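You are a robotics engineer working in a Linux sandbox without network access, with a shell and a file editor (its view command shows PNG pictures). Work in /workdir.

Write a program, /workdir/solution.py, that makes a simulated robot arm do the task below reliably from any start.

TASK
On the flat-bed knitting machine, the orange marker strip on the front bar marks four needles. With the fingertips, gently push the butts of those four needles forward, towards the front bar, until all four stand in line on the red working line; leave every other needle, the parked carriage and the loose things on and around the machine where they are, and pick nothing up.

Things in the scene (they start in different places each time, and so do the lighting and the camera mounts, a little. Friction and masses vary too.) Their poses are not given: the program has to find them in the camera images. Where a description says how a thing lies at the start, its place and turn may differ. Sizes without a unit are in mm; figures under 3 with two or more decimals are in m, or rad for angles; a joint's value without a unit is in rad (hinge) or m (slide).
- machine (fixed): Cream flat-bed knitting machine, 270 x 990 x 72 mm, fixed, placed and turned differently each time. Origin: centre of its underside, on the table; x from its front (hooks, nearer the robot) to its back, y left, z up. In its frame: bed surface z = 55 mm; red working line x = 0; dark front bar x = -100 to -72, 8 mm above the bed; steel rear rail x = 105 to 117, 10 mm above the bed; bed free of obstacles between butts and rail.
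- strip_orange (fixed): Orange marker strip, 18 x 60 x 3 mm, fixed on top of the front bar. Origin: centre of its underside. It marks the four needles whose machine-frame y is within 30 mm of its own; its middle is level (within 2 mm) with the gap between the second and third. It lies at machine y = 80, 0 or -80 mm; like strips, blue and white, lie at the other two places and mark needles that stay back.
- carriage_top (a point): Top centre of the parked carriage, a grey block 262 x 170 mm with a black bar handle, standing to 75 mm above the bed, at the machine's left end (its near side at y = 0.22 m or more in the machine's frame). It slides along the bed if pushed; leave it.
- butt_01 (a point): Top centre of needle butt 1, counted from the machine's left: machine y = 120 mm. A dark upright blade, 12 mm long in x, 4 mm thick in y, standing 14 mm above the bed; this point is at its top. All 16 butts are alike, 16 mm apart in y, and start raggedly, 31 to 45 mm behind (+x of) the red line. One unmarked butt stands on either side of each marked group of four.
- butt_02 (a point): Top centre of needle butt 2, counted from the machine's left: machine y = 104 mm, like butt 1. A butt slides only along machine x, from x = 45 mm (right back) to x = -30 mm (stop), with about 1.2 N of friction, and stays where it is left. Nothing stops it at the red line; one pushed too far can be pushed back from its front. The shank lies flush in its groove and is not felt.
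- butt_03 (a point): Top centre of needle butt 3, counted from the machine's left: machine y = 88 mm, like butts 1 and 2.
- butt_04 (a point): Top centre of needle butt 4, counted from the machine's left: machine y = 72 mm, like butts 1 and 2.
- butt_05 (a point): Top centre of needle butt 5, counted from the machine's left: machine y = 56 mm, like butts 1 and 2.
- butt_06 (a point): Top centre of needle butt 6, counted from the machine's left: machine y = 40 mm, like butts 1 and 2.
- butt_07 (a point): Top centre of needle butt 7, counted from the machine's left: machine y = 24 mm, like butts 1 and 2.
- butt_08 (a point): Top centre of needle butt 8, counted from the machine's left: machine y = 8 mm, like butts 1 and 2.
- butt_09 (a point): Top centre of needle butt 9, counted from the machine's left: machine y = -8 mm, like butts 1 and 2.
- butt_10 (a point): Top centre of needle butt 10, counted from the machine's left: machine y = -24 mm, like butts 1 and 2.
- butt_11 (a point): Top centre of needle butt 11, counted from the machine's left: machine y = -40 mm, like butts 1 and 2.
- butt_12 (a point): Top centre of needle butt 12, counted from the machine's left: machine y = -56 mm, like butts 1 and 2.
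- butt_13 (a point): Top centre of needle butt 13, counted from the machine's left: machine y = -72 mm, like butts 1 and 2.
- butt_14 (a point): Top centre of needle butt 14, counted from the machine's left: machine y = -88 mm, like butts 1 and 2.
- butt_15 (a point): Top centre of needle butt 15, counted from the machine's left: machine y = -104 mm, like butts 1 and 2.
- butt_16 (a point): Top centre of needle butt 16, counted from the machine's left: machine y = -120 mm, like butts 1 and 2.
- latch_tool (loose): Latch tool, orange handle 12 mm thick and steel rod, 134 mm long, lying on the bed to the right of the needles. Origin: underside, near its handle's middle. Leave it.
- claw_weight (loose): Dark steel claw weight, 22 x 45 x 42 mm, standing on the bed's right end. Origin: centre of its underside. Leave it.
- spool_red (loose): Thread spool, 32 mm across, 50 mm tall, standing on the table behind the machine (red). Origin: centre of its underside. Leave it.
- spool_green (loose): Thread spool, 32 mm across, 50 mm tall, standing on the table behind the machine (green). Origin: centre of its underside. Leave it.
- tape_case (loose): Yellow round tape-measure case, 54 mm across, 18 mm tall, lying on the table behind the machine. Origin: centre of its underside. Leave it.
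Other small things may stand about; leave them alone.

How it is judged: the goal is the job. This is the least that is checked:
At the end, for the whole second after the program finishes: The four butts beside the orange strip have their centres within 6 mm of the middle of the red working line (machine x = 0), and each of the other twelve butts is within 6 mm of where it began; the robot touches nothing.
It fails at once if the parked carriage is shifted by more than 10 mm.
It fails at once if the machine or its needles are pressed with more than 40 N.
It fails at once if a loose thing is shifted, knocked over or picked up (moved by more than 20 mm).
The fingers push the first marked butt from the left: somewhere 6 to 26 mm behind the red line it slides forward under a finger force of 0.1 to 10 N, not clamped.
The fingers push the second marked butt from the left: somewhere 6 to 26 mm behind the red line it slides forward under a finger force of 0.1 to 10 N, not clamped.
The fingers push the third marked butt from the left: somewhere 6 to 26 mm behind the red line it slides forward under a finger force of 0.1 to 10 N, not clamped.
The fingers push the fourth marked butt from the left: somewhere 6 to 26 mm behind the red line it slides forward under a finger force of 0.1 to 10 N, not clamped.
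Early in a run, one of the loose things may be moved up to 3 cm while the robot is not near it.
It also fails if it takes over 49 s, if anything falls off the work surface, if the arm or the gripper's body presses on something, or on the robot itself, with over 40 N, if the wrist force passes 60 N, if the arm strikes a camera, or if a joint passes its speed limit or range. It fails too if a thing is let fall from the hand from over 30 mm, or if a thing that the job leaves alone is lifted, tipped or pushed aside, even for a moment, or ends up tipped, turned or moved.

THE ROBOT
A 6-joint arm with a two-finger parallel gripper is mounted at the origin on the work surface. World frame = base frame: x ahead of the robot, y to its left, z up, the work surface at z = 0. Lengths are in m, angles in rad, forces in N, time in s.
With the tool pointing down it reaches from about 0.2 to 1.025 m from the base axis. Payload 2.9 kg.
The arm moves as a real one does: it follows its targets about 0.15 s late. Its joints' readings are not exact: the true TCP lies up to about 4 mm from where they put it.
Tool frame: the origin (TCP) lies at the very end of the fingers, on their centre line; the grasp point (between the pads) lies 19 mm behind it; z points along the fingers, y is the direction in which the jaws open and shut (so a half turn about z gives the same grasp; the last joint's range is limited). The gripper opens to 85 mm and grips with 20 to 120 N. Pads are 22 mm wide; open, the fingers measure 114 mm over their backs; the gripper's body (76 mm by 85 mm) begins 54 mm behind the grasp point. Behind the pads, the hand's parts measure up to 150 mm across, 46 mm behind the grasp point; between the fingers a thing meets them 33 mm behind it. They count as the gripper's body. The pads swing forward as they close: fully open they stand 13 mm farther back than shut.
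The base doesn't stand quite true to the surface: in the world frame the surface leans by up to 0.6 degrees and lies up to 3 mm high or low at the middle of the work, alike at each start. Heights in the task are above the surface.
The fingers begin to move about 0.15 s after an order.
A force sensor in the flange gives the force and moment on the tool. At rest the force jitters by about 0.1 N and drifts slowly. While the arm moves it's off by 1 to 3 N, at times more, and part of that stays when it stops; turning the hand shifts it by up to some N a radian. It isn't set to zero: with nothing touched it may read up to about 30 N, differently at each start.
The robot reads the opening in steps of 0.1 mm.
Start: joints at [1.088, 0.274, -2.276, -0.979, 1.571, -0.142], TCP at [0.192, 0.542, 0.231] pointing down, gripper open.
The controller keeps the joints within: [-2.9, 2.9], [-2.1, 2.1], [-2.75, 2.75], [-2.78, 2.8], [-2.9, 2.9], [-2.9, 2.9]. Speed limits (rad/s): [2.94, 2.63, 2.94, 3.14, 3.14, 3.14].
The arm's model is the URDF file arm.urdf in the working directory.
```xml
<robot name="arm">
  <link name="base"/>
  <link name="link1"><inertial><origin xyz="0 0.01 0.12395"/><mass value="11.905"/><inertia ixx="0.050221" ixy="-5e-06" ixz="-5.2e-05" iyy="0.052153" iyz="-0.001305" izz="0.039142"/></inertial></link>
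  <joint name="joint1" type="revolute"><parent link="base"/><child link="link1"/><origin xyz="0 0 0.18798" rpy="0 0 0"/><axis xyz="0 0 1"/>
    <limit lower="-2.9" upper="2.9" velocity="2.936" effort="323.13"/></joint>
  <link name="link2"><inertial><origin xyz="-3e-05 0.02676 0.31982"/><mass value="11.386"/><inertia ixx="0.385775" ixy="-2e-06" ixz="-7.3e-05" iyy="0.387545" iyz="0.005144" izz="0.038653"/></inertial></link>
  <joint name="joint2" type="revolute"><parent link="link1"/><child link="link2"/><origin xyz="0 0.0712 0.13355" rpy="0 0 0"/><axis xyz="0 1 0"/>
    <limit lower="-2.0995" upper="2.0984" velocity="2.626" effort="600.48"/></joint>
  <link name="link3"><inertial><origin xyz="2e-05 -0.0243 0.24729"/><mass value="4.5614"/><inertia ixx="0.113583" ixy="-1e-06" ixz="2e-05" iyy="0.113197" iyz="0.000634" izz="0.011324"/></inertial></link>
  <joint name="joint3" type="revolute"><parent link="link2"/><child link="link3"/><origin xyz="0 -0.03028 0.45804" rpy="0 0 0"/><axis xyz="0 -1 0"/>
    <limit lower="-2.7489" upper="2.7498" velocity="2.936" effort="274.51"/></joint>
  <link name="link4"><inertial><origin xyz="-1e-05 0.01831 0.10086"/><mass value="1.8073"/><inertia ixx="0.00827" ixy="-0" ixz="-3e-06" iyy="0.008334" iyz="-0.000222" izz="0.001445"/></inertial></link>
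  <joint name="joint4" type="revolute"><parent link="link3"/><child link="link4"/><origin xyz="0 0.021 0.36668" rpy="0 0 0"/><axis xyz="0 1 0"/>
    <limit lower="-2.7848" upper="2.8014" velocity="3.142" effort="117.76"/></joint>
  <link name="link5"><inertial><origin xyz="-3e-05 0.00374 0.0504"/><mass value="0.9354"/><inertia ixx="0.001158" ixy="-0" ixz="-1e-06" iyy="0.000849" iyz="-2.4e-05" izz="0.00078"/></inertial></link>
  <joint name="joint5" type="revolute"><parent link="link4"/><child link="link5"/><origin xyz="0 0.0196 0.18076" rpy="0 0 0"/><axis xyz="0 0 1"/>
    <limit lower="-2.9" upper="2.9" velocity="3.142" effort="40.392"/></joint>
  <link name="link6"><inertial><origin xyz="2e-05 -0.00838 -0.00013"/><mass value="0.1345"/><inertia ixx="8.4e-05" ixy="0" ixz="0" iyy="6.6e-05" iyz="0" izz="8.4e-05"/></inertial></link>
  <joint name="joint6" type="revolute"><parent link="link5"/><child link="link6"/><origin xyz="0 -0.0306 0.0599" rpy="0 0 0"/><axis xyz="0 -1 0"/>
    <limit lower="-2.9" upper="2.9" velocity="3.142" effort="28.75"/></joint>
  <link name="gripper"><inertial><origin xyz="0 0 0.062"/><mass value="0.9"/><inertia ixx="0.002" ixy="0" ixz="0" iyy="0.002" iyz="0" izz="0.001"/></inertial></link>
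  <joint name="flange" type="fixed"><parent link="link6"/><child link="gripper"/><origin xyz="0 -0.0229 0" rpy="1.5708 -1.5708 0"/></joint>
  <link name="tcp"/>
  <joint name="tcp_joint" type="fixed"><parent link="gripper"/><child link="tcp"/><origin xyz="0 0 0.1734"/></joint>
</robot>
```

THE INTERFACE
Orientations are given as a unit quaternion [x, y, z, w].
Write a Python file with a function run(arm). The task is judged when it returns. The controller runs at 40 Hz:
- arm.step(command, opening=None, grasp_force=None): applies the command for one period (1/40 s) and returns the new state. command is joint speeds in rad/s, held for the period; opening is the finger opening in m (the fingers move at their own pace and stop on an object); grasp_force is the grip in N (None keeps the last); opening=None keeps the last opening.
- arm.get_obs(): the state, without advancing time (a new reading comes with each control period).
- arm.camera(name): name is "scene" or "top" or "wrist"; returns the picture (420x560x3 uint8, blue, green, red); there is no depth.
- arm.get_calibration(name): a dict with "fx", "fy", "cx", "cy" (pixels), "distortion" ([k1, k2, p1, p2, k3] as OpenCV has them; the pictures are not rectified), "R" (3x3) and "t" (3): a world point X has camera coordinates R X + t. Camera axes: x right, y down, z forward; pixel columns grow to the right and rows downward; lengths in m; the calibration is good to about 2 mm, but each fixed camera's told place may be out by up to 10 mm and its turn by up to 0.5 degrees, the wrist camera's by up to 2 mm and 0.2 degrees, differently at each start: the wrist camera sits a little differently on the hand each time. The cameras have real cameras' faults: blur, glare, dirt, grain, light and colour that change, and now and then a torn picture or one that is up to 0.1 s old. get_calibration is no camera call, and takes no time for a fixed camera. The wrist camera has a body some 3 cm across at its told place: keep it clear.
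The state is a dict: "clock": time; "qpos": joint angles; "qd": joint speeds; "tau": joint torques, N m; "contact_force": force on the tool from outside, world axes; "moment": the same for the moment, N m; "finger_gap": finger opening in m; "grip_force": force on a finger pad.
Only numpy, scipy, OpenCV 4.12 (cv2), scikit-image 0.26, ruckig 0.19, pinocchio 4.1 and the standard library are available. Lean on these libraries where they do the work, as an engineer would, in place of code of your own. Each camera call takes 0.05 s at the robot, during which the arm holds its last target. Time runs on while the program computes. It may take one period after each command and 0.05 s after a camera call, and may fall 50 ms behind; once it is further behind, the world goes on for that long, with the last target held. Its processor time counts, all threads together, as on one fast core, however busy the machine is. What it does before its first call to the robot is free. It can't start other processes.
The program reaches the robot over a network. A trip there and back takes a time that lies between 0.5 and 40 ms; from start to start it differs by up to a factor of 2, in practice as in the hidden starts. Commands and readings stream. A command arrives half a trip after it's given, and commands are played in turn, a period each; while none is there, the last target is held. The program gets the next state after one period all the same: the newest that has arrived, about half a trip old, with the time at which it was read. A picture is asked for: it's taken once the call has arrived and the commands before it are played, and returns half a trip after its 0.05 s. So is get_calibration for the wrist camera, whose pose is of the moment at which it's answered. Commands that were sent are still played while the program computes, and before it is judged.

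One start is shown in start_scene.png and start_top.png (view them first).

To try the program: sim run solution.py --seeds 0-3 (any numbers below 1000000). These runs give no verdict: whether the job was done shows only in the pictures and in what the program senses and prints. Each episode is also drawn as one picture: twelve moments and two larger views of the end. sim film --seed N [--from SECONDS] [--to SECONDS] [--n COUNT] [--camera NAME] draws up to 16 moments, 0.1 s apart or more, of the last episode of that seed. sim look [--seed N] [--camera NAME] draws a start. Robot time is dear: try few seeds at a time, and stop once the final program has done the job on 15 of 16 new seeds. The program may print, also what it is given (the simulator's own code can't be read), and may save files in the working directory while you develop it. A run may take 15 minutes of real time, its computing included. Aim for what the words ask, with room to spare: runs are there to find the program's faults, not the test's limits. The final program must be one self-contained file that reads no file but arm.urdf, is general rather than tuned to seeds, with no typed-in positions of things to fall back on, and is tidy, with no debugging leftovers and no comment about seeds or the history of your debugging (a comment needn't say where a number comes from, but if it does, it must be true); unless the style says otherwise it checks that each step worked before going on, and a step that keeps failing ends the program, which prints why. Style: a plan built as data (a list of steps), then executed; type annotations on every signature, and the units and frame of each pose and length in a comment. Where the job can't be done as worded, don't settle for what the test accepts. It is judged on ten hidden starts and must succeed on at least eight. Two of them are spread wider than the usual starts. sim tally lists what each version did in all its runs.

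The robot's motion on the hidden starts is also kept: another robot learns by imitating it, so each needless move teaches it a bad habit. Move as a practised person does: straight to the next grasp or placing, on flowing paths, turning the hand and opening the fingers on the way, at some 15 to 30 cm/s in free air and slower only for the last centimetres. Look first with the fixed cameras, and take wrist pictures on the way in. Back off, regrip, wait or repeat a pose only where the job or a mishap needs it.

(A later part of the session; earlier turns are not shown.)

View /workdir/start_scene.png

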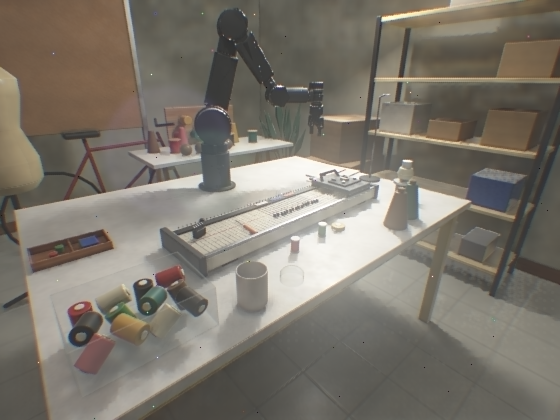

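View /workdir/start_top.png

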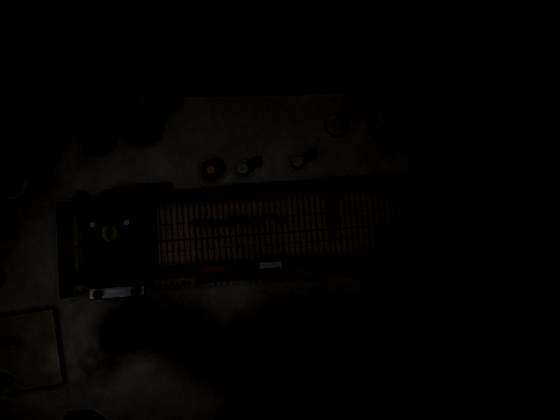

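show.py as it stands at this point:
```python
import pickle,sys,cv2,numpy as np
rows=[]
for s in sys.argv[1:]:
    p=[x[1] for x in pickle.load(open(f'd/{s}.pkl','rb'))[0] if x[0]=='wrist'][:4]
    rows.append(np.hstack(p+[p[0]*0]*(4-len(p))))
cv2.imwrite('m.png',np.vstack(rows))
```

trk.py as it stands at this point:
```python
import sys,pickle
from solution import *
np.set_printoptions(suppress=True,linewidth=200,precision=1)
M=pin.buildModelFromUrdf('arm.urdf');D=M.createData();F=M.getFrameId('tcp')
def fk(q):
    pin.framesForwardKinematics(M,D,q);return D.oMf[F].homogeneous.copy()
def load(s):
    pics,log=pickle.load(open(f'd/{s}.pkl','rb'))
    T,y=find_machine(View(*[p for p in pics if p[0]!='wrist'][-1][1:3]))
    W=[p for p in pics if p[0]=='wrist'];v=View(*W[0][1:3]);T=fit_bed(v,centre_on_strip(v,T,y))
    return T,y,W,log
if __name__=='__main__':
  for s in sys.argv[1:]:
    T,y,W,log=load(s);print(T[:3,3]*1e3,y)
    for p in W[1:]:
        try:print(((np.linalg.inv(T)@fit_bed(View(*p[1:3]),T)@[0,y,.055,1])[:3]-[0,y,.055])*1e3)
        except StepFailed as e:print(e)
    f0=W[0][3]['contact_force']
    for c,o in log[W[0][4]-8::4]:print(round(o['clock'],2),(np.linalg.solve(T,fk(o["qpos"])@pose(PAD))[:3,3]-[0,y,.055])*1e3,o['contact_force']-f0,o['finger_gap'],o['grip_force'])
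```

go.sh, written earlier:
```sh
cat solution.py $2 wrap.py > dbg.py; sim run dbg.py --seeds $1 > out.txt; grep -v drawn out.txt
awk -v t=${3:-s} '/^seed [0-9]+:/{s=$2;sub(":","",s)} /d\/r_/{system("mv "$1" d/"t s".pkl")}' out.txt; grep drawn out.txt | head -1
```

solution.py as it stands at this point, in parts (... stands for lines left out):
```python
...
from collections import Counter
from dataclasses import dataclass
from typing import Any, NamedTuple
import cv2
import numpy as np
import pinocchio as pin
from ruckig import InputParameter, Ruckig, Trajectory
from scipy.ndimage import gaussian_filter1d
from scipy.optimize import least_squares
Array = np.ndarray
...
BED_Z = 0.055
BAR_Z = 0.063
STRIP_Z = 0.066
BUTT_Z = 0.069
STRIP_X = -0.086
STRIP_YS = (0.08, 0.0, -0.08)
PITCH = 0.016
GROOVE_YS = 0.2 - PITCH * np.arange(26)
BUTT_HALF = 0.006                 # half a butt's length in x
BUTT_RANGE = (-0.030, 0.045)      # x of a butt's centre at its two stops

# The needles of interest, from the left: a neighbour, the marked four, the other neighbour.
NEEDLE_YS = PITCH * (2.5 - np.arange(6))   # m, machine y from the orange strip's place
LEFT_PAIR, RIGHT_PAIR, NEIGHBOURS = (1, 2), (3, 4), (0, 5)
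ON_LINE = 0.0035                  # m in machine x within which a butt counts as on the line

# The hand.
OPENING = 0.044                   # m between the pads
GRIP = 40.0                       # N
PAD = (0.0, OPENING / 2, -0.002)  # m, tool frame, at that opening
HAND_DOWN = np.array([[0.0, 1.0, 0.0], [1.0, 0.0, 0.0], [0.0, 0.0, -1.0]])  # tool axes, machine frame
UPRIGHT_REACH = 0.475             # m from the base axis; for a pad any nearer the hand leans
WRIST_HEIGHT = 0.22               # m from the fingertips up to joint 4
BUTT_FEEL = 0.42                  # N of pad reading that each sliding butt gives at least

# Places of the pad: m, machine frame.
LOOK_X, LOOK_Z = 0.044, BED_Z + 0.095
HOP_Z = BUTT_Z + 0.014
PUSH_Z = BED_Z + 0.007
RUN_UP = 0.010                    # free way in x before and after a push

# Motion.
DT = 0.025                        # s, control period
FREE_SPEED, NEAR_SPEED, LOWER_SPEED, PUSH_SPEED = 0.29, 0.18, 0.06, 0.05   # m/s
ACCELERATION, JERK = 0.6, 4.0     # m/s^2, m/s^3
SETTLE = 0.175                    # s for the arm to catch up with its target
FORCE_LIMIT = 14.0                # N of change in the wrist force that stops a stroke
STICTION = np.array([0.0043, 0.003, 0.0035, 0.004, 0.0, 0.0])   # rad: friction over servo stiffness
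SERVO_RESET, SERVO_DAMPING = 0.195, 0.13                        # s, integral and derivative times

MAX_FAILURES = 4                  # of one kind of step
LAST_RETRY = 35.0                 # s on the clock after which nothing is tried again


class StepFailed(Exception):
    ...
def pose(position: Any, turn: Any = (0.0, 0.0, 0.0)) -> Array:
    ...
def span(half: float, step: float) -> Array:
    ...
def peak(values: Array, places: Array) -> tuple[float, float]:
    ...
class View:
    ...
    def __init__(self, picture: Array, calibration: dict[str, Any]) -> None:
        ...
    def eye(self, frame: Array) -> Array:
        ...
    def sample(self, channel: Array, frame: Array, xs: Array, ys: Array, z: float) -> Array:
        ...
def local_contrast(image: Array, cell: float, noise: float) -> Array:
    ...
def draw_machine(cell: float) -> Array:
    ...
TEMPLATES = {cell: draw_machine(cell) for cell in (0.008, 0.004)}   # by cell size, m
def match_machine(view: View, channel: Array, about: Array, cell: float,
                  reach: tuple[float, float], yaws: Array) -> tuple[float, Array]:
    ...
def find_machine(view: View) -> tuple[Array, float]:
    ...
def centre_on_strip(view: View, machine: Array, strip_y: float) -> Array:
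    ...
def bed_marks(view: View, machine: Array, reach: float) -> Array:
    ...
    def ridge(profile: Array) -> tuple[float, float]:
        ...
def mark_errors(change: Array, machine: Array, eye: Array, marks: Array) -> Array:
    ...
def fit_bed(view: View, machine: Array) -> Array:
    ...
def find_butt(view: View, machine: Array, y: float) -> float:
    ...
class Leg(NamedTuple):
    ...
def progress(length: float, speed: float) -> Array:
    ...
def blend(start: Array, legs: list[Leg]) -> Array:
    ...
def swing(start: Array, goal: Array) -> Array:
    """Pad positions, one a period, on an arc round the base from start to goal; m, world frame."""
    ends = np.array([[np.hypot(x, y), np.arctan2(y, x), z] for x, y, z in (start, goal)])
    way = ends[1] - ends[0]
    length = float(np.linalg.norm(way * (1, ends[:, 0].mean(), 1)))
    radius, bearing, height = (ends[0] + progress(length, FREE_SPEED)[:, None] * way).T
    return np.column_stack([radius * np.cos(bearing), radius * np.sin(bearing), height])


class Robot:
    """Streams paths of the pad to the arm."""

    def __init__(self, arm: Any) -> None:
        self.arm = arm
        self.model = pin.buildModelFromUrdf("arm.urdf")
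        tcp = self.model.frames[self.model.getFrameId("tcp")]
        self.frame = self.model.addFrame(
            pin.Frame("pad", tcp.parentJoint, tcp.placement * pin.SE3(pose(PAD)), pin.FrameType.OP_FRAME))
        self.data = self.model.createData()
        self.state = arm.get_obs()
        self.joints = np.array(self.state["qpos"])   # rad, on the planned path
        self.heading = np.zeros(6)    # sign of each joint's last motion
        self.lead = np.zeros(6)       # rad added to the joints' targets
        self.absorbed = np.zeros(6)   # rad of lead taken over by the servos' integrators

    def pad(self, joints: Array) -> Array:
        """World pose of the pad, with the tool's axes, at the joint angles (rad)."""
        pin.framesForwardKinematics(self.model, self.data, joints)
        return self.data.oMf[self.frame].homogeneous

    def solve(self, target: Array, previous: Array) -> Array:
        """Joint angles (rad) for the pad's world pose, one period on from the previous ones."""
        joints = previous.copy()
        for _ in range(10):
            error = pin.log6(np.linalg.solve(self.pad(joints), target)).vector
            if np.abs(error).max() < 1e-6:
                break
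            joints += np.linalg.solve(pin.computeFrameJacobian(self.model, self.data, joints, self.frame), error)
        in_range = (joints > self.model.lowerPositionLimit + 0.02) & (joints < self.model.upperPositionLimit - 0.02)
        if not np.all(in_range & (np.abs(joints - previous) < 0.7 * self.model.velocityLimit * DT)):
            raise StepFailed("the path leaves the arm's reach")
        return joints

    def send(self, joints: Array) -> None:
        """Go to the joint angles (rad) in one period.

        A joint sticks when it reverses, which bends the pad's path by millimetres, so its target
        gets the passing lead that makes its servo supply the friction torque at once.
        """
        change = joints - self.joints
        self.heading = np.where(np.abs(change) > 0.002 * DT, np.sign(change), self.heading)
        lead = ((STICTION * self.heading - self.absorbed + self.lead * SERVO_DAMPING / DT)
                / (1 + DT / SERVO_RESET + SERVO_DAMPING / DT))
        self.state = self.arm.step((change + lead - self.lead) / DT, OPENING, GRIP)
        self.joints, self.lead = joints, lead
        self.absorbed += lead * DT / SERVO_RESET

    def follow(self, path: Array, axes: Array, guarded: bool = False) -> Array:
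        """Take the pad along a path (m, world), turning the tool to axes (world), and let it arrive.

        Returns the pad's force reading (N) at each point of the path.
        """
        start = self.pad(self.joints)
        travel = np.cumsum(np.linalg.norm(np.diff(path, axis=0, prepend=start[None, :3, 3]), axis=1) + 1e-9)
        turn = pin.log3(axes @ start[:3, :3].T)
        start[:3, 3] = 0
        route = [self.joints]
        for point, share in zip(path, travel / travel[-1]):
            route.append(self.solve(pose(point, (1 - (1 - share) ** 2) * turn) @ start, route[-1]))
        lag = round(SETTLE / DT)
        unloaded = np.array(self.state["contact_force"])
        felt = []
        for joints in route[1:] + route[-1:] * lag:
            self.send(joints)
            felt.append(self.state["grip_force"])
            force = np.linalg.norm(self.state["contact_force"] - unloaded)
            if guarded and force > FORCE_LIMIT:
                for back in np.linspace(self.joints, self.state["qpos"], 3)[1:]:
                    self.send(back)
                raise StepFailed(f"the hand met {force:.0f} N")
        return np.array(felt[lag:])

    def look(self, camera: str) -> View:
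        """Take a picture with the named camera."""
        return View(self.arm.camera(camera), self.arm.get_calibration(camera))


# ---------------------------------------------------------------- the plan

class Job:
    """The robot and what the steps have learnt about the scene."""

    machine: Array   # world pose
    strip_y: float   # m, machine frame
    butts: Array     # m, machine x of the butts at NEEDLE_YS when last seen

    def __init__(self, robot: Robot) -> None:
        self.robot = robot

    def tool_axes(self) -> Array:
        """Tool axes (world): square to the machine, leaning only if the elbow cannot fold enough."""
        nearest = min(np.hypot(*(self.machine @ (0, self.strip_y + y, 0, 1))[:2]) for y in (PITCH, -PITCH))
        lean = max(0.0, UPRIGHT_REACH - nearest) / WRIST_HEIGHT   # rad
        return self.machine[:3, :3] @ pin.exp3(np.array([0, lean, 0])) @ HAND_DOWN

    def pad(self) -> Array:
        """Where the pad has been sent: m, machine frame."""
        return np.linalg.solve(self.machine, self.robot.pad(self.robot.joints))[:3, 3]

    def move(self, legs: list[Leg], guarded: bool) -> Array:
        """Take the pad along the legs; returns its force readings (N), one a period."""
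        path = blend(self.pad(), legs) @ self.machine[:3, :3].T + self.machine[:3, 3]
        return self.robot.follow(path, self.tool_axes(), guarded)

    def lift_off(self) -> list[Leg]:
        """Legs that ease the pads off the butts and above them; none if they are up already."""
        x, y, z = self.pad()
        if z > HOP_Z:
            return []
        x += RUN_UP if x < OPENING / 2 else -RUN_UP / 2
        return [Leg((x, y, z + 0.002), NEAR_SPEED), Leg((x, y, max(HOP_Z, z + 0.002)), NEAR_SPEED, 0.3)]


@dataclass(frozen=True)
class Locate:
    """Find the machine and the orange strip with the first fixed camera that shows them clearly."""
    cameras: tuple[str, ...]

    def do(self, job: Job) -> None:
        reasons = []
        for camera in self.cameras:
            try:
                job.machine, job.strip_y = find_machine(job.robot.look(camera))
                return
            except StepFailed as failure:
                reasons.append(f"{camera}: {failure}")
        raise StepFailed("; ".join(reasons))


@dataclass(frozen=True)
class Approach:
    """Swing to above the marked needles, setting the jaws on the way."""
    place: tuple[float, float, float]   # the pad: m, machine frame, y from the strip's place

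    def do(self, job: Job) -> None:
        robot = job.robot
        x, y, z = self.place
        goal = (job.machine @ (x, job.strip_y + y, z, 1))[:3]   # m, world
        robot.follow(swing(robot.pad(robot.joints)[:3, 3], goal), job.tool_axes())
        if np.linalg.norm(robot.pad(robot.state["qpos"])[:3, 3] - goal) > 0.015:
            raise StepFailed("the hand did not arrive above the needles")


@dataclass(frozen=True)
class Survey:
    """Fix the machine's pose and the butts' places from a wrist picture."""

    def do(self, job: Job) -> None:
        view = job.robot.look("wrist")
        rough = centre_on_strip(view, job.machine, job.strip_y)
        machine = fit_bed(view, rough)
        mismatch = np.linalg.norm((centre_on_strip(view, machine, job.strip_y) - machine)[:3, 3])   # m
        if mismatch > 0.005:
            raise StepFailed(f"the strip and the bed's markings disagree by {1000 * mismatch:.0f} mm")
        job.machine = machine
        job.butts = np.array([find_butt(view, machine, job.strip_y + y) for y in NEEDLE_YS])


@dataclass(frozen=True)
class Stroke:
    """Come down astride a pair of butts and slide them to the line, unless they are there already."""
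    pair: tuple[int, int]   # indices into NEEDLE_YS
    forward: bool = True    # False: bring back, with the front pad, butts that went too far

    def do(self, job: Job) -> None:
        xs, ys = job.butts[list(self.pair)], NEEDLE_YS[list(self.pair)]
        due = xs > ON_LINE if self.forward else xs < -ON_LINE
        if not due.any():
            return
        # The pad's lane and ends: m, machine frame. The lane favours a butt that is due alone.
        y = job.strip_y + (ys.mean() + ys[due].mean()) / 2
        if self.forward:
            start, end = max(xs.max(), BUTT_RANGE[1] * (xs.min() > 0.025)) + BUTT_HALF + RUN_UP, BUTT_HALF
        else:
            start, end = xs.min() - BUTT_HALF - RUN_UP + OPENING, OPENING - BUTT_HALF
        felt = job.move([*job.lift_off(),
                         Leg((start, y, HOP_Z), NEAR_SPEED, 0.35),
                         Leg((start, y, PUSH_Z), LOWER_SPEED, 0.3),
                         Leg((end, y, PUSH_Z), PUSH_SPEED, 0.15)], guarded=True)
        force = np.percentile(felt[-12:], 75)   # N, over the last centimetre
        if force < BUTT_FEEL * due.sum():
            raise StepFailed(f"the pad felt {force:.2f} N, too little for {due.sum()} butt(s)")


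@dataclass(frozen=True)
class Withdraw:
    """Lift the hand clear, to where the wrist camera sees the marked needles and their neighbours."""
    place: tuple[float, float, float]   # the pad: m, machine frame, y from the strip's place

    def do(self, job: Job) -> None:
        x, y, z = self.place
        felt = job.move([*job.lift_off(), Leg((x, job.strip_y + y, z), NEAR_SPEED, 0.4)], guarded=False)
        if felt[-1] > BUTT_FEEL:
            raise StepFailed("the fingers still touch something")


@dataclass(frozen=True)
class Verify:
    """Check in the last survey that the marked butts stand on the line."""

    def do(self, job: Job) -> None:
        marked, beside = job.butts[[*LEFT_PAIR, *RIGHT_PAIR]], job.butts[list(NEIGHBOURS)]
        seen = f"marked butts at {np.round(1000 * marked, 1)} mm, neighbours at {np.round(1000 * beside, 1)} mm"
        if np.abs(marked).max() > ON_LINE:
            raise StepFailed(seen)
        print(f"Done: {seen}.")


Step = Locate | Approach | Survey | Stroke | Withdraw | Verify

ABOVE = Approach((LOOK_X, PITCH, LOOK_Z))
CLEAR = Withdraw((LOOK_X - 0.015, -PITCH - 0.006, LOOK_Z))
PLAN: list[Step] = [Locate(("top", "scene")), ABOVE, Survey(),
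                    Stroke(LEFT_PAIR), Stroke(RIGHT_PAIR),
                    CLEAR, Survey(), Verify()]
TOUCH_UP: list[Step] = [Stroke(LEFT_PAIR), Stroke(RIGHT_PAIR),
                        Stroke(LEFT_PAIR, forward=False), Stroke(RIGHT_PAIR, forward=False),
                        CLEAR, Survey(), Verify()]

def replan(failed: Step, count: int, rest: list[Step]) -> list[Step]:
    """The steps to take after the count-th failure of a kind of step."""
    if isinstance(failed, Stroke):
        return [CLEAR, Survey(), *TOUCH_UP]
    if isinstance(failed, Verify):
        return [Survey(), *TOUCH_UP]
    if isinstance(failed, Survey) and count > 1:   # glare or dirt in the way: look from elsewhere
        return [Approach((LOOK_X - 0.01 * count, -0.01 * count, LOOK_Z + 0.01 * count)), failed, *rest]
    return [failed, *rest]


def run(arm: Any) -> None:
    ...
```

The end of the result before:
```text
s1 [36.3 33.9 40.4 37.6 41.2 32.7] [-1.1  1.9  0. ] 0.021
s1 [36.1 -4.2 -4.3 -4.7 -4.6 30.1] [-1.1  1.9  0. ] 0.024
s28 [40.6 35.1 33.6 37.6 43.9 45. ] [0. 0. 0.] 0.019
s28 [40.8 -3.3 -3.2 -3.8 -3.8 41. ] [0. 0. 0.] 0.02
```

```bash
cd /workdir; cat > ed.py <<'E'
s=open('solution.py').read()
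def between(a,b,new):
    global s
    i=s.index(a);j=s.index(b,i) if b else len(s);s=s[:i]+new+s[j:]
def rep(a,b):
    global s
    assert a in s,a; s=s.replace(a,b)
between("        if self.forward:\n","        felt = job.move",'''        start = xs[xs > xs.max() - 0.02].min() - BUTT_HALF - FRONT_GAP + OPENING
        end = BUTT_HALF if self.forward else OPENING - BUTT_HALF
''')
rep("RUN_UP = 0.010                    # free way in x before and after a push","FRONT_GAP = 0.006                 # in x between the front pad and the butts as the hand comes down\nEASE_OFF = 0.010                  # in x away from the butts after a push")
rep("RUN_UP","EASE_OFF")
rep("    butts: Array     # m, machine x of the butts at NEEDLE_YS when last seen\n","")
rep("        self.robot = robot\n","        self.robot = robot\n        self.butts = np.full(len(NEEDLE_YS), RESTING_X)   # m, machine x; until inspected, the least possible\n")
rep("at its two stops\n","at its two stops\nRESTING_X = 0.031                 # least x of a butt that has not been pushed\n")
rep("Fix the machine's pose and the butts' places from a wrist picture.\"\"\"\n","Fix the machine's pose from a wrist picture and, if asked, measure the butts' places.\"\"\"\n    butts: bool = False\n")
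rep("        job.butts = np.array([find","        if self.butts:\n            job.butts = np.array([find")
rep("CLEAR, Survey()","CLEAR, INSPECT");rep("[Survey(), *TOUCH","[INSPECT, *TOUCH")
rep("PLAN: list","INSPECT = Survey(butts=True)\nPLAN: list")
rep("stand on the line.\"\"\"","stand on the line and their neighbours back.\"\"\"")
rep("> ON_LINE:\n            raise","> ON_LINE or beside.min() < RESTING_X - ON_LINE:\n            raise")
open('solution.py','w').write(s)
E
python3 ed.py; sh go.sh 1,11,32; python3 show.py s1 s11 s32; python3 trk.py s1 s11
```

View /workdir/m.png

```text
seed 1: ran (11.47 s, 0.06 s of it while the program computed)
  peaks (forces smoothed over 0.04 s; joint_speed as a share of its limit): {'wrist_N': 3.9, 'joint_speed': 0.26}
  printed:
    Done: marked butts at [-2.4 -2.3 -2.4 -2.3] mm, neighbours at [36.3 31.2] mm.
    d/r_1799188182.195.pkl
seed 11: ran (12.12 s, 0.07 s of it while the program computed)
  peaks (forces smoothed over 0.04 s; joint_speed as a share of its limit): {'wrist_N': 3.72, 'joint_speed': 0.23}
  printed:
    Done: marked butts at [0.2 0.2 0.3 0.3] mm, neighbours at [31.2 33.1] mm.
    d/r_1799188182.614.pkl
seed 32: ran (11.69 s, 0.06 s of it while the program computed)
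  peaks (forces smoothed over 0.04 s; joint_speed as a share of its limit): {'wrist_N': 3.93, 'joint_speed': 0.21}
  printed:
    Done: marked butts at [-0.2 -0.1  0.3  0.2] mm, neighbours at [43.5 38.1] mm.
    d/r_1799188182.650.pkl
3 run
seed 1 drawn, picture: /workdir/pics/film_13_1.png
[521.   13.4  -3.4] 0.0
[-1.  -0.4 -0.9]
2.98 [ 39.1  31.9 101.8] [-1.  -0.9 -0.2] 0.043962 0.0
3.08 [ 38.4  28.5 100.1] [-0.3 -0.6  0.3] 0.043962 0.0
3.29 [38.1 28.1 99.3] [ 0.4  0.3 -0.1] 0.043962 0.0
3.39 [38.  28.1 99.2] [-0.3 -0.1  0.1] 0.043962 0.0
3.49 [38.1 28.  99. ] [ 0.  -0.1 -0.1] 0.043962 0.0
3.59 [38.7 27.3 97.2] [ 0.2  0.3 -0.3] 0.043962 0.0
3.69 [40.2 26.2 90.7] [-1.2 -0.9 -0.5] 0.043962 0.0
3.79 [44.5 24.3 79.4] [ 0.2 -0.2  0.7] 0.043962 0.0
3.89 [49.1 22.  63.9] [-0.6 -0.8  0.8] 0.043962 0.0
3.99 [53.  19.8 47.5] [-1.5 -0.6 -0.6] 0.043962 0.0
4.09 [56.2 18.  34.1] [ 0.2 -0.4 -1.4] 0.043962 0.0
4.19 [58.6 16.9 25.1] [-0.4 -1.5 -0.4] 0.043962 0.0
4.29 [60.6 16.4 19.2] [-0.4  0.   0.4] 0.043962 0.0
4.39 [62.1 16.2 14.5] [-0.8 -0.7  0.4] 0.043962 0.0
4.49 [62.4 16.1  9.8] [ 0.2 -0.6  0. ] 0.043962 0.0
4.59 [62.4 16.1  7.5] [-0.4 -0.6 -0.7] 0.043962 0.0
4.69 [61.5 15.8  8.6] [ 0.6 -1.1 -0.1] 0.043962 0.0
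4.79 [54.9 15.9  7.9] [ 0.1 -0.6  0.4] 0.043962 0.0
4.89 [48.4 16.1  7.5] [ 0.1 -0.8  0.1] 0.043962 0.0
4.99 [44.1 16.   8.1] [ 1.1 -1.  -1. ] 0.043962 0.6573880836367607
5.09 [39.8 15.9  8.1] [2.4 1.2 1.6] 0.043962 1.3384546525776386
5.19 [35.1 15.9  8. ] [2.9 0.  3.8] 0.043962 1.3619007915258408
5.29 [29.9 15.9  7.7] [ 2.3 -0.5  2.7] 0.043962 1.3644584454596043
5.39 [24.8 15.9  7.6] [ 2.5 -0.6  2.4] 0.043962 1.3611196540296078
5.49 [19.7 15.9  7.5] [ 3.1 -0.5  2.4] 0.043962 1.3586771674454212
5.59 [14.7 15.9  7.5] [ 2.6 -0.2  2.5] 0.043962 1.358183529227972
5.69 [ 9.8 16.   7.2] [ 2.4 -1.   2.5] 0.043962 1.3399519957602024
5.79 [ 6.5 16.1  6.8] [ 2.3 -1.3  2.4] 0.043962 1.2511582486331463
5.89 [ 6.  16.1  6.8] [ 1.2 -0.6 -1.3] 0.043962 0.6919493246823549
5.99 [ 6.1 16.   6.9] [-0.9 -1.   0. ] 0.043962 0.0
6.09 [ 6.1 16.   6.9] [-0.4 -0.9 -0.2] 0.043962 0.0
6.19 [ 5.9 16.1  5.6] [ 0.5 -0.5  1. ] 0.043962 0.5823605787009001
6.29 [ 9.1 16.4  4.9] [-0.7 -0.2 -1.2] 0.043962 0.0
6.39 [14.7 16.4 11.1] [-0.8  0.3 -0. ] 0.043962 0.0
6.49 [17.5 15.9 19.7] [ 0.6 -1.4 -0.9] 0.043962 0.0
6.59 [20.8 13.8 26.5] [-0.8 -0.3 -0.1] 0.043962 0.0
6.69 [28.9  7.9 29.7] [-1.6 -1.1  1.4] 0.043962 0.0
6.79 [39.7  0.7 29.8] [-0.6 -0.4 -1.4] 0.043962 0.0
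6.89 [51.1 -6.4 30.3] [-0.3 -1.4 -0.6] 0.043962 0.0
6.99 [ 60.9 -12.3  31.9] [ 0.6 -0.8  0.5] 0.043962 0.0
7.09 [ 64.7 -15.2  28.3] [-0.  -0.5  1. ] 0.043962 0.0
7.19 [ 63.5 -15.5  19.5] [-0.5 -0.6 -0. ] 0.043962 0.0
7.29 [ 62.3 -15.3  11.5] [-0.3 -1.6 -0.1] 0.043962 0.0
7.39 [ 61.6 -15.3   6.7] [-0.4 -1.4 -0.3] 0.043962 0.0
7.49 [ 62.5 -16.1   7.4] [ 0.2 -0.4  0.9] 0.043962 0.0
7.59 [ 58.5 -16.2   7.7] [ 0.4 -0.7 -0.3] 0.043962 0.0
7.69 [ 51.  -15.8   6.7] [-0.1 -0.9 -0.3] 0.043962 0.0
7.79 [ 45.6 -15.8   6.8] [ 1.3 -0.7 -0.8] 0.043962 0.6638399139046669
7.89 [ 41.7 -16.    7.7] [ 3.2 -0.2 -3. ] 0.043962 1.3110724277794361
7.99 [ 37.6 -16.2   8.6] [ 3.5 -0.  -1.4] 0.043962 1.3242110051214695
8.09 [ 32.7 -16.2   8.8] [2.6 0.3 0.9] 0.043962 1.3513428904116154
8.19 [ 27.7 -16.3   8.4] [2.9 1.7 2.2] 0.043962 1.3713198155164719
8.29 [ 22.5 -16.4   7.9] [ 2.  -0.6  3.8] 0.043962 1.3651378266513348
8.39 [ 17.3 -16.4   7.6] [ 2.7 -0.6  2.9] 0.043962 1.3618590496480465
8.49 [ 12.2 -16.3   7.5] [ 3.3 -0.8  2.7] 0.043962 1.3549933768808842
8.59 [  7.8 -16.2   7. ] [ 2.4 -0.7  2.4] 0.043962 1.3024476170539856
8.69 [  6.  -16.2   6.8] [ 2.  -0.8  1.8] 0.043962 1.2065193057060242
8.79 [  6.  -16.2   6.9] [ 0.7 -0.  -0.8] 0.043962 0.4107882874086499
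8.89 [  6.1 -16.2   6.9] [-0.  -1.   0.3] 0.043962 0.0
8.99 [  6.  -16.2   6.8] [ 0.9 -0.5  1.7] 0.043962 0.7267717737704515
9.09 [  6.7 -15.7   4.4] [-0.4 -1.2 -1.1] 0.043962 0.0
9.19 [ 12.  -15.5   7.3] [ 0.3 -0.5  0.2] 0.043962 0.0
9.29 [ 15.6 -15.8  15.7] [ 0.3  1.  -0.5] 0.043962 0.0
9.39 [ 16.6 -16.   26.8] [-0.7 -0.6 -1.6] 0.043962 0.0
9.49 [ 17.6 -16.4  40.1] [-0.4  0.1 -1.6] 0.043962 0.0
9.59 [ 20.7 -17.7  55.4] [-0.3  0.1  0.2] 0.043962 0.0
9.69 [ 24.4 -18.9  71.5] [ 1.  -0.   0.5] 0.043962 0.0
9.79 [ 27.8 -19.7  85.6] [-0.5 -1.7  0.9] 0.043962 0.0
9.89 [ 29.8 -20.2  94.4] [-0.1 -0.7 -0. ] 0.043962 0.0
9.99 [ 29.9 -20.2  96.3] [-0.7 -0.8 -0.9] 0.043962 0.0
[482.1 -88.6  -4.3] -0.08
[-0.1  0.4  0.3]
3.66 [ 35.6  14.6 102.4] [-1.3  0.3  0.8] 0.043962 0.0
3.76 [ 34.5  11.9 101. ] [-0.3  0.1 -0.1] 0.043962 0.0
3.96 [ 34.2  11.7 100.3] [ 0.3  0.3 -0.1] 0.043962 0.0
4.06 [ 34.2  11.7 100.2] [0.  0.2 0.2] 0.043962 0.0
4.16 [ 34.3  11.6 100. ] [-0.  -0.3  0.1] 0.043962 0.0
4.26 [35.  11.4 97.9] [-0.7  0.   0.5] 0.043962 0.0
4.36 [37.1 12.2 91. ] [ 0.7 -0.5  0.1] 0.043962 0.0
4.46 [42.  12.8 79.2] [-1.1  0.   1.5] 0.043962 0.0
4.56 [47.2 13.4 63.2] [-1.5 -1.3 -0.4] 0.043962 0.0
4.66 [51.8 14.  46.7] [-0.8 -0.7  0.3] 0.043962 0.0
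4.76 [55.5 14.5 33.5] [-0.8  0.6 -0.7] 0.043962 0.0
4.86 [58.1 14.7 24.7] [-0.5 -0.6  0.9] 0.043962 0.0
4.96 [59.9 14.8 18.6] [-0.  -1.1 -0.6] 0.043962 0.0
5.06 [61.4 15.  13.8] [-1.  -0.9  1. ] 0.043962 0.0
5.16 [62.  15.2  9.3] [-0.2 -0.4  0.1] 0.043962 0.0
5.26 [62.1 15.1  7.4] [-0.4 -0.8  0.2] 0.043962 0.0
5.36 [61.  15.1  8.6] [-0.1 -0.7  0.1] 0.043962 0.0
5.46 [54.4 15.4  8.4] [-0.6 -1.1 -0.6] 0.043962 0.0
5.56 [48.  15.5  7.8] [-0.4 -0.4  0.1] 0.043962 0.0
5.66 [43.3 15.4  7.6] [ 1.6 -0.2 -0.2] 0.043962 0.6442449241876602
5.76 [39.1 15.5  7.6] [ 2.8 -4.  -1.2] 0.043962 1.3289686292409897
5.86 [34.4 15.5  7.6] [ 2.6 -4.3  0.3] 0.043962 1.345944944769144
5.96 [29.4 15.6  7.6] [ 2.5 -3.5  0.6] 0.043962 1.3519426435232162
6.06 [24.3 15.7  7.6] [ 2.4 -2.6  1.2] 0.043962 1.352668460458517
6.16 [19.3 15.7  7.5] [ 2.3 -2.8  2. ] 0.043962 1.353756096214056
6.26 [14.3 15.8  7.5] [ 2.2 -2.1  2.2] 0.043962 1.352025792002678
6.36 [ 9.5 16.1  7.2] [ 2.1 -2.3  2.3] 0.043962 1.333768554031849
6.46 [ 6.3 16.2  6.7] [ 1.8 -1.5  2. ] 0.043962 1.2436697445809841
6.56 [ 6.  16.2  6.7] [ 0.9  0.3 -0.5] 0.043962 0.5237763840705156
6.66 [ 6.1 16.1  6.9] [-0.4 -0.   0.4] 0.043962 0.0
6.76 [ 6.1 16.1  6.9] [-0.5  0.4  0.2] 0.043962 0.0
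6.86 [ 5.7 16.6  5. ] [-0.8  0.3 -0.3] 0.043962 0.08343910449184477
6.96 [ 9.7 17.   5.4] [ 0.4 -0.2 -0.9] 0.043962 0.0
7.06 [15.3 16.5 12.2] [-0.3 -0.3 -0.5] 0.043962 0.0
7.16 [17.8 15.6 20.6] [-1.9 -0.2  0.4] 0.043962 0.0
7.26 [21.3 13.7 26.8] [-0.5  0.7  0.6] 0.043962 0.0
7.36 [29.2  8.3 29.4] [-1.   0.4 -1.2] 0.043962 0.0
7.46 [40.2  1.1 29.6] [-0.9 -0.6 -0.4] 0.043962 0.0
7.56 [51.4 -5.8 29.5] [-1.  -0.4  0.5] 0.043962 0.0
7.66 [ 60.8 -11.6  30.8] [-0.2  0.6  0.9] 0.043962 0.0
7.76 [ 64.9 -14.8  28.6] [-0.7 -1.6  1.4] 0.043962 0.0
7.86 [ 63.9 -15.2  20.1] [-0.2 -0.3 -0.1] 0.043962 0.0
7.96 [ 62.3 -15.   11.3] [-1.1  0.4 -0.7] 0.043962 0.0
8.06 [ 61.4 -15.1   6.2] [-0.5 -0.3  0. ] 0.043962 0.0
8.16 [ 62.1 -16.3   7.1] [ 1.4 -0.9  0.7] 0.043962 0.0
8.26 [ 57.9 -16.5   7.8] [-0.1 -1.2  0.4] 0.043962 0.0
8.36 [ 50.9 -15.9   7.5] [-0.9 -1.2 -0.4] 0.043962 0.0
8.46 [ 45.9 -15.9   8.2] [ 2.1  0.  -2.3] 0.043962 1.3211991637945175
8.56 [ 41.7 -16.1   8.3] [2.1 1.1 0.4] 0.043962 1.337453294545412
8.66 [ 37.  -16.2   8.1] [2.8 0.3 2.8] 0.043962 1.3578742370009422
8.76 [ 32.  -16.3   7.7] [ 1.9 -0.9  2.1] 0.043962 1.3619193993508816
8.86 [ 26.8 -16.3   7.6] [ 2.7 -1.6  3.4] 0.043962 1.35886637493968
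8.96 [ 21.8 -16.2   7.5] [ 1.2 -2.   2.4] 0.043962 1.3566746190190315
9.06 [ 16.8 -16.2   7.4] [ 2.3 -2.3  2.7] 0.043962 1.3560146279633045
9.16 [ 11.8 -16.2   7.3] [ 2.5 -2.8  2.3] 0.043962 1.3506208173930645
9.26 [  7.5 -15.9   6.9] [ 2.2 -1.4  2. ] 0.043962 1.2938178330659866
9.36 [  6.  -15.8   6.7] [ 2.2 -0.5  1.2] 0.043962 1.201778333634138
9.46 [  6.  -15.9   6.8] [-0.4 -0.2  0.5] 0.043962 0.009331379214927438
9.56 [  6.1 -15.9   6.9] [-0.4 -0.1 -0. ] 0.043962 0.0
9.66 [  6.  -15.8   6.5] [ 2.5 -1.7  3.5] 0.043962 1.2207730673253536
9.76 [  7.1 -14.7   4.3] [-1.2  0.5 -0.2] 0.043962 0.0
9.86 [ 12.8 -14.9   8.2] [-1.4 -0.4  0.7] 0.043962 0.0
9.96 [ 16.  -15.3  16.8] [-1.   0.2 -0.2] 0.043962 0.0
10.06 [ 16.8 -15.6  27.7] [ 0.  -0.9  0.7] 0.043962 0.0
10.16 [ 17.8 -16.   41. ] [-0.5 -0.3  0.6] 0.043962 0.0
10.26 [ 21.1 -17.5  56.6] [ 0.3  0.1 -0.1] 0.043962 0.0
10.36 [ 24.9 -19.3  72.8] [-0.4 -0.6  0.1] 0.043962 0.0
10.46 [ 28.2 -20.6  86.7] [-0.3  0.4  0.4] 0.043962 0.0
10.56 [ 30.1 -21.4  95. ] [ 0.1 -0.9  0. ] 0.043962 0.0
10.66 [ 30.  -21.4  96.4] [-0.4 -0.8  0. ] 0.043962 0.0
```

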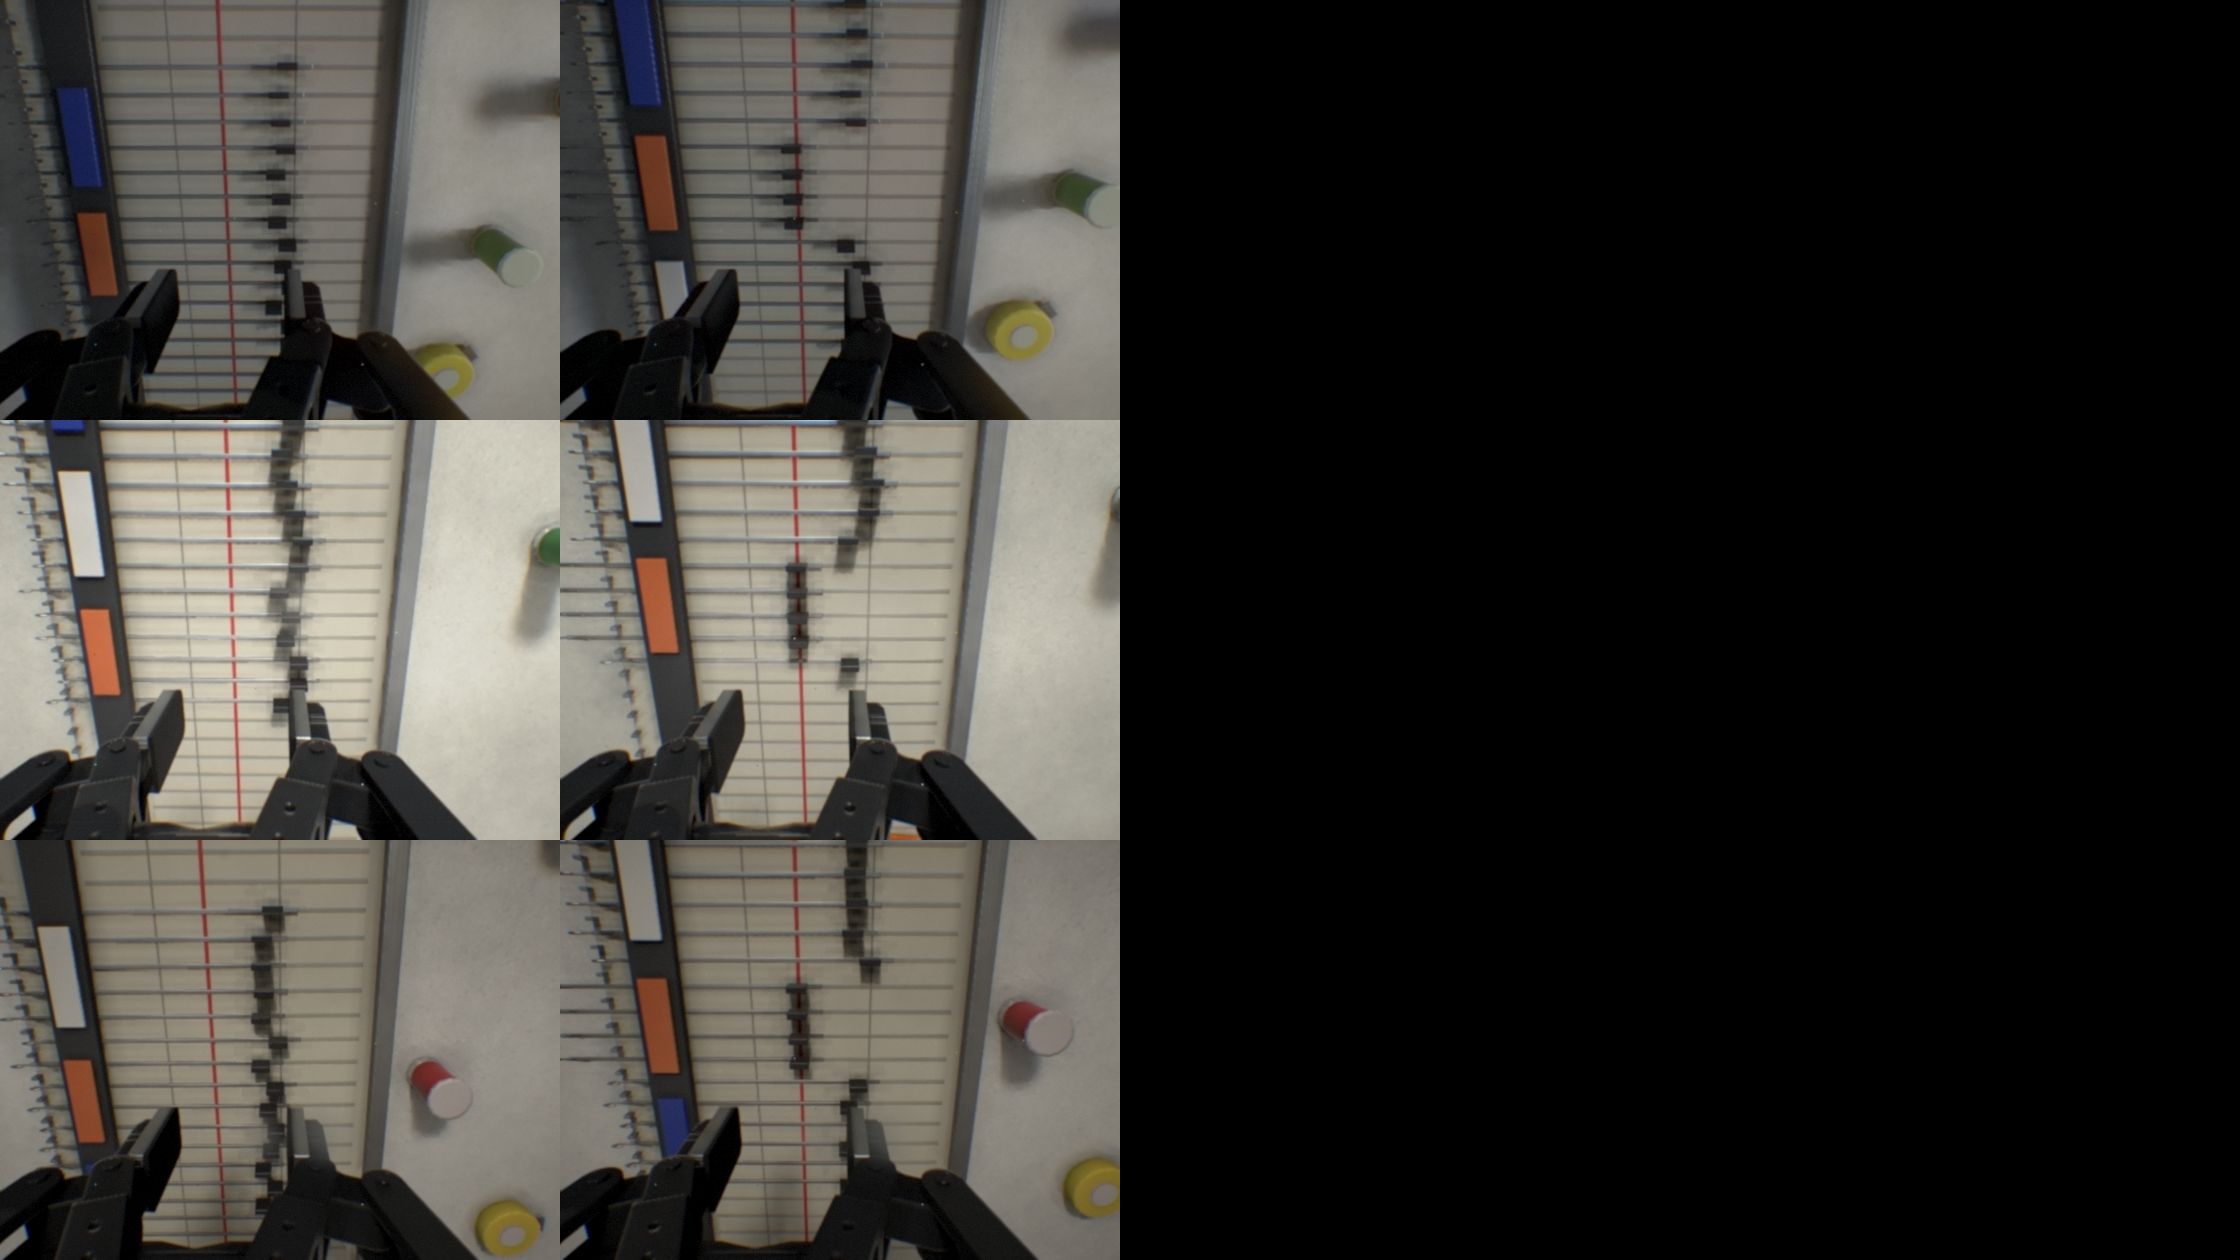

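```bash
cd /workdir; cat > edlib.py <<'E'
s=open('solution.py').read()
def between(a,b,new):
    global s
    i=s.index(a);j=s.index(b,i) if b else len(s);s=s[:i]+new+s[j:]
def rep(a,b):
    global s
    assert a in s,a; s=s.replace(a,b)
def save(): open('solution.py','w').write(s)
E
cat > ed.py <<'E'
from edlib import *
rep("[0.0043, 0.003, 0.0035, 0.004,","[0.0043, 0.0025, 0.005, 0.004,")
rep("[Leg((x, y, z + 0.002), NEAR_SPEED), Leg((x, y, max(HOP_Z, z + 0.002)), NEAR_SPEED, 0.3)]","[Leg((x, y, z + 0.005), NEAR_SPEED), Leg((x, y, max(HOP_Z, z + 0.005)), NEAR_SPEED, 0.325)]")
rep("(world), and let it arrive.","(world).")
rep("(N) at each point of the path.","(N) in each period.")
rep("        lag = round(SETTLE / DT)\n","")
rep("route[1:] + route[-1:] * lag","route[1:]")
rep("        return np.array(felt[lag:])\n",'''        return np.array(felt)

    def settle(self) -> None:
        """Let the arm catch up with its target."""
        for _ in range(round(SETTLE / DT)):
            self.send(self.joints)
''')
rep("job.tool_axes())\n","job.tool_axes())\n        robot.settle()\n")
between("        force = np.percentile","\n\n@dataclass",'''        force = np.median(felt[-6:])                    # N, near the stroke's end
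        sliding = np.sum(due & (np.abs(xs) > 0.02))     # butts that must be under way by then
        if force < BUTT_FEEL * sliding:
            raise StepFailed(f"the pad felt {force:.2f} N, too little for {sliding} butt(s)")
''')
rep("felt = job.move([*job.lift_off(), Leg((x, job","job.move([*job.lift_off(), Leg((x, job")
rep("        if felt[-1] > BUTT_FEEL:",'        job.robot.settle()\n        if job.robot.state["grip_force"] > BUTT_FEEL:')
save()
E
python3 ed.py; cat > touch.py <<'E'

class Touch:
    def do(s,job):
        y=job.strip_y;r=job.robot
        job.move([Leg((.08,y,.025),.15),Leg((.08,y,.005),.04)],True);r.settle();r.settle()
        f0=r.state['contact_force'];T=np.eye(4);T[:3,:3]=job.tool_axes();z=.005
        while z>-.006:
            z-=.00006;T[:3,3]=(job.machine@[.08,y,z,1])[:3];r.send(r.solve(T,r.joints))
            if (r.state['contact_force']-f0)[2]>2.5:break
        print('touch',(np.linalg.solve(job.first,r.pad(r.state['qpos']))[2,3]-.055+0)*1e3)
        job.move([Leg((.08,y,.085),.15)],False)
E
sed -i 's/y,.025)/y,.08)/; s/y,.005)/y,.060)/; s/z=.005/z=.060/; s/z>-.006/z>.049/' touch.py; cat >> touch.py <<'E'
class Keep:
    def do(s,job): job.first=job.machine
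PLAN.insert(3,Keep());PLAN.append(Touch())
E
cat touch.py | grep -n "Leg\|z="; sh go.sh 2,3,22,28,37,38 touch.py; python3 trk.py s22 | sed -n 16,66p | cut -c1-60
```

```text
5:        job.move([Leg((.08,y,.08),.15),Leg((.08,y,.060),.04)],True);r.settle();r.settle()
6:        f0=r.state['contact_force'];T=np.eye(4);T[:3,:3]=job.tool_axes();z=.060
11:        job.move([Leg((.08,y,.085),.15)],False)
seed 2: ran (16.34 s, 0.06 s of it while the program computed)
  peaks (forces smoothed over 0.04 s; joint_speed as a share of its limit): {'wrist_N': 15.72, 'joint_speed': 0.24}
  printed:
    Done: marked butts at [-0.2 -0.1 -0.1 -0. ] mm, neighbours at [42.1 38.6] mm.
    touch -0.016082631338072695
    d/r_1799188214.759.pkl
seed 3: ran (16.8 s, 0.06 s of it while the program computed)
  peaks (forces smoothed over 0.04 s; joint_speed as a share of its limit): {'wrist_N': 14.8, 'joint_speed': 0.23}
  printed:
    Done: marked butts at [0.9 1.  0.6 0.5] mm, neighbours at [33.4 41. ] mm.
    touch -1.434406070042922
    d/r_1799188215.200.pkl
seed 22: ran (15.67 s, 0.07 s of it while the program computed)
  peaks (forces smoothed over 0.04 s; joint_speed as a share of its limit): {'wrist_N': 16.04, 'joint_speed': 0.24}
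  printed:
    Done: marked butts at [-0.2 -0.   0.1 -0. ] mm, neighbours at [35.3 35.7] mm.
    touch 0.20679794186121564
    d/r_1799188214.065.pkl
seed 28: ran (15.69 s, 0.06 s of it while the program computed)
  peaks (forces smoothed over 0.04 s; joint_speed as a share of its limit): {'wrist_N': 16.69, 'joint_speed': 0.27}
  printed:
    Done: marked butts at [-1.  -1.2 -1.  -1. ] mm, neighbours at [40.8 41.8] mm.
    touch 0.36204579881617127
    d/r_1799188213.721.pkl
seed 37: ran (15.9 s, 0.05 s of it while the program computed)
  peaks (forces smoothed over 0.04 s; joint_speed as a share of its limit): {'wrist_N': 13.95, 'joint_speed': 0.23}
  printed:
    Done: marked butts at [-0.3 -0.2 -0.5 -0.5] mm, neighbours at [42.3 37.8] mm.
    touch 0.7863724694871649
    d/r_1799188223.532.pkl
seed 38: ran (16.27 s, 0.06 s of it while the program computed)
  peaks (forces smoothed over 0.04 s; joint_speed as a share of its limit): {'wrist_N': 16.88, 'joint_speed': 0.26}
  printed:
    Done: marked butts at [-0.9 -0.7 -1.1 -1. ] mm, neighbours at [43.9 33.6] mm.
    touch -0.8795467786557459
    d/r_1799188223.301.pkl
6 run
seed 2 drawn, picture: /workdir/pics/film_19_2.png
4.55 [62.2 14.8 13.3] [ 0.6 -0.6 -0.5] 0.043962 0.0
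4.65 [62.2 15.1  8.9] [-0.1 -0.5 -0.4] 0.043962 0.0
4.75 [62.5 15.1  7.7] [ 0.4 -0.3  0.1] 0.043962 0.0
4.85 [59.1 15.6  8. ] [1.6 0.4 0.2] 0.043962 0.0
4.95 [51.7 16.1  6.8] [ 0.2 -0.6 -0.7] 0.043962 0.0
5.05 [46.1 16.   6.6] [ 0.9 -0.6 -0.8] 0.043962 0.0
5.15 [42.3 15.7  7.4] [ 0.7 -0.5 -0.9] 0.043962 0.0
5.25 [38.4 15.7  8.1] [ 2.2 -0.4 -1.7] 0.043962 0.6600718572
5.35 [33.8 15.7  8.5] [ 3.7 -1.3 -1.8] 0.043962 1.3397295400
5.45 [29.  15.7  8.3] [ 3.4 -1.1  2.7] 0.043962 1.3596137613
5.55 [23.8 15.8  7.9] [ 4.2 -0.5  2.6] 0.043962 1.3647700287
5.65 [18.6 15.8  7.6] [ 3.8 -0.8  2.7] 0.043962 1.3627845235
5.75 [13.5 15.8  7.5] [ 4.1 -0.6  2.4] 0.043962 1.3590543530
5.85 [ 8.7 15.9  7.2] [ 3.5 -1.3  1.8] 0.043962 1.3240849971
5.95 [ 6.2 15.9  6.8] [3.4 0.  2. ] 0.043962 1.2246256135404
6.05 [ 6.1 15.9  6.8] [2.8 0.2 1.3] 0.043962 1.0110693611204
6.15 [ 6.  15.9  5.5] [ 1.  -0.4  0.5] 0.043962 0.4198259627
6.25 [ 9.5 16.1  6.6] [ 0.3 -0.4 -1.6] 0.043962 0.0
6.35 [15.7 15.9 15.1] [ 0.5 -1.6 -0.1] 0.043962 0.0
6.45 [19.6 15.2 24. ] [-0.7 -0.8  0.5] 0.043962 0.0
6.55 [24.9 11.4 28.8] [-1.1  0.1 -0.2] 0.043962 0.0
6.65 [34.4  4.1 29.4] [ 0.1 -1.  -0.4] 0.043962 0.0
6.75 [46.2 -3.8 30.2] [-0.1 -1.  -0.4] 0.043962 0.0
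6.85 [ 57.1 -10.6  31.8] [ 0.9 -2.1 -1. ] 0.043962 0.0
6.95 [ 64.  -14.9  31.1] [ 1.4 -0.2  1. ] 0.043962 0.0
7.05 [ 63.7 -15.7  23. ] [ 0.5 -0.5 -1.3] 0.043962 0.0
7.15 [ 62.7 -15.5  15. ] [ 0.5 -1.4  0.8] 0.043962 0.0
7.25 [ 62.  -15.4   8.6] [ 0.7 -0.9 -0.8] 0.043962 0.0
7.35 [ 62.1 -15.4   6.6] [ 0.1 -1.2 -1.4] 0.043962 0.0
7.45 [ 60.7 -16.    7.7] [ 0.9 -0.8 -1.2] 0.043962 0.0
7.55 [ 53.4 -15.6   6.4] [-0.7 -0.6 -0.7] 0.043962 0.0
7.65 [ 47.  -15.4   5.7] [ 1.6  0.6 -1.8] 0.043962 0.6700824
7.75 [ 42.9 -15.6   6.2] [ 3.2  1.7 -3.2] 0.043962 1.3063644
7.85 [ 39.1 -15.9   7. ] [ 3.2 -0.3 -2.9] 0.043962 1.3216970
7.95 [ 34.6 -16.    7.6] [ 3.   0.4 -2.4] 0.043962 1.3328251
8.05 [ 30.  -16.1   8.3] [ 3.7  0.2 -2.6] 0.043962 1.3298533
8.15 [ 25.4 -16.2   9. ] [ 3.3  0.  -2.5] 0.043962 1.3342214
8.25 [ 20.5 -16.2   8.9] [4.1 0.7 3.2] 0.043962 1.3576044514
8.35 [ 15.4 -16.2   8.4] [ 3.6 -0.9  1.8] 0.043962 1.3696142
8.45 [ 10.2 -16.1   7.7] [ 2.5 -0.6  1.3] 0.043962 1.3474672
8.55 [  6.7 -15.9   7.1] [ 2.4 -1.5  1.5] 0.043962 1.2547701
8.65 [  6.2 -15.9   7. ] [ 2.5 -1.9  0.9] 0.043962 1.0054030
8.75 [  6.1 -15.9   6.3] [ 1.9 -0.2  1.9] 0.043962 1.2103568
8.85 [  8.1 -15.5   5.5] [-0.2 -1.2 -0.3] 0.043962 0.0
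8.95 [ 14.1 -15.5  12.8] [ 2.3 -0.1 -0.9] 0.043962 0.0
9.05 [ 17.  -16.1  23.8] [ 0.2 -0.7 -0.9] 0.043962 0.0
9.15 [ 17.5 -16.3  35.9] [ 0.1  0.6 -0.6] 0.043962 0.0
9.25 [ 19.4 -17.4  50.3] [ 1.3  0.4 -1. ] 0.043962 0.0
9.35 [ 22.7 -18.7  66.1] [ 0.4 -1.8 -0.9] 0.043962 0.0
9.45 [ 26.2 -19.7  81. ] [ 1.4 -0.1  0.4] 0.043962 0.0
9.55 [ 28.7 -20.3  91.3] [ 0.6  0.4 -0.2] 0.043962 0.0
```

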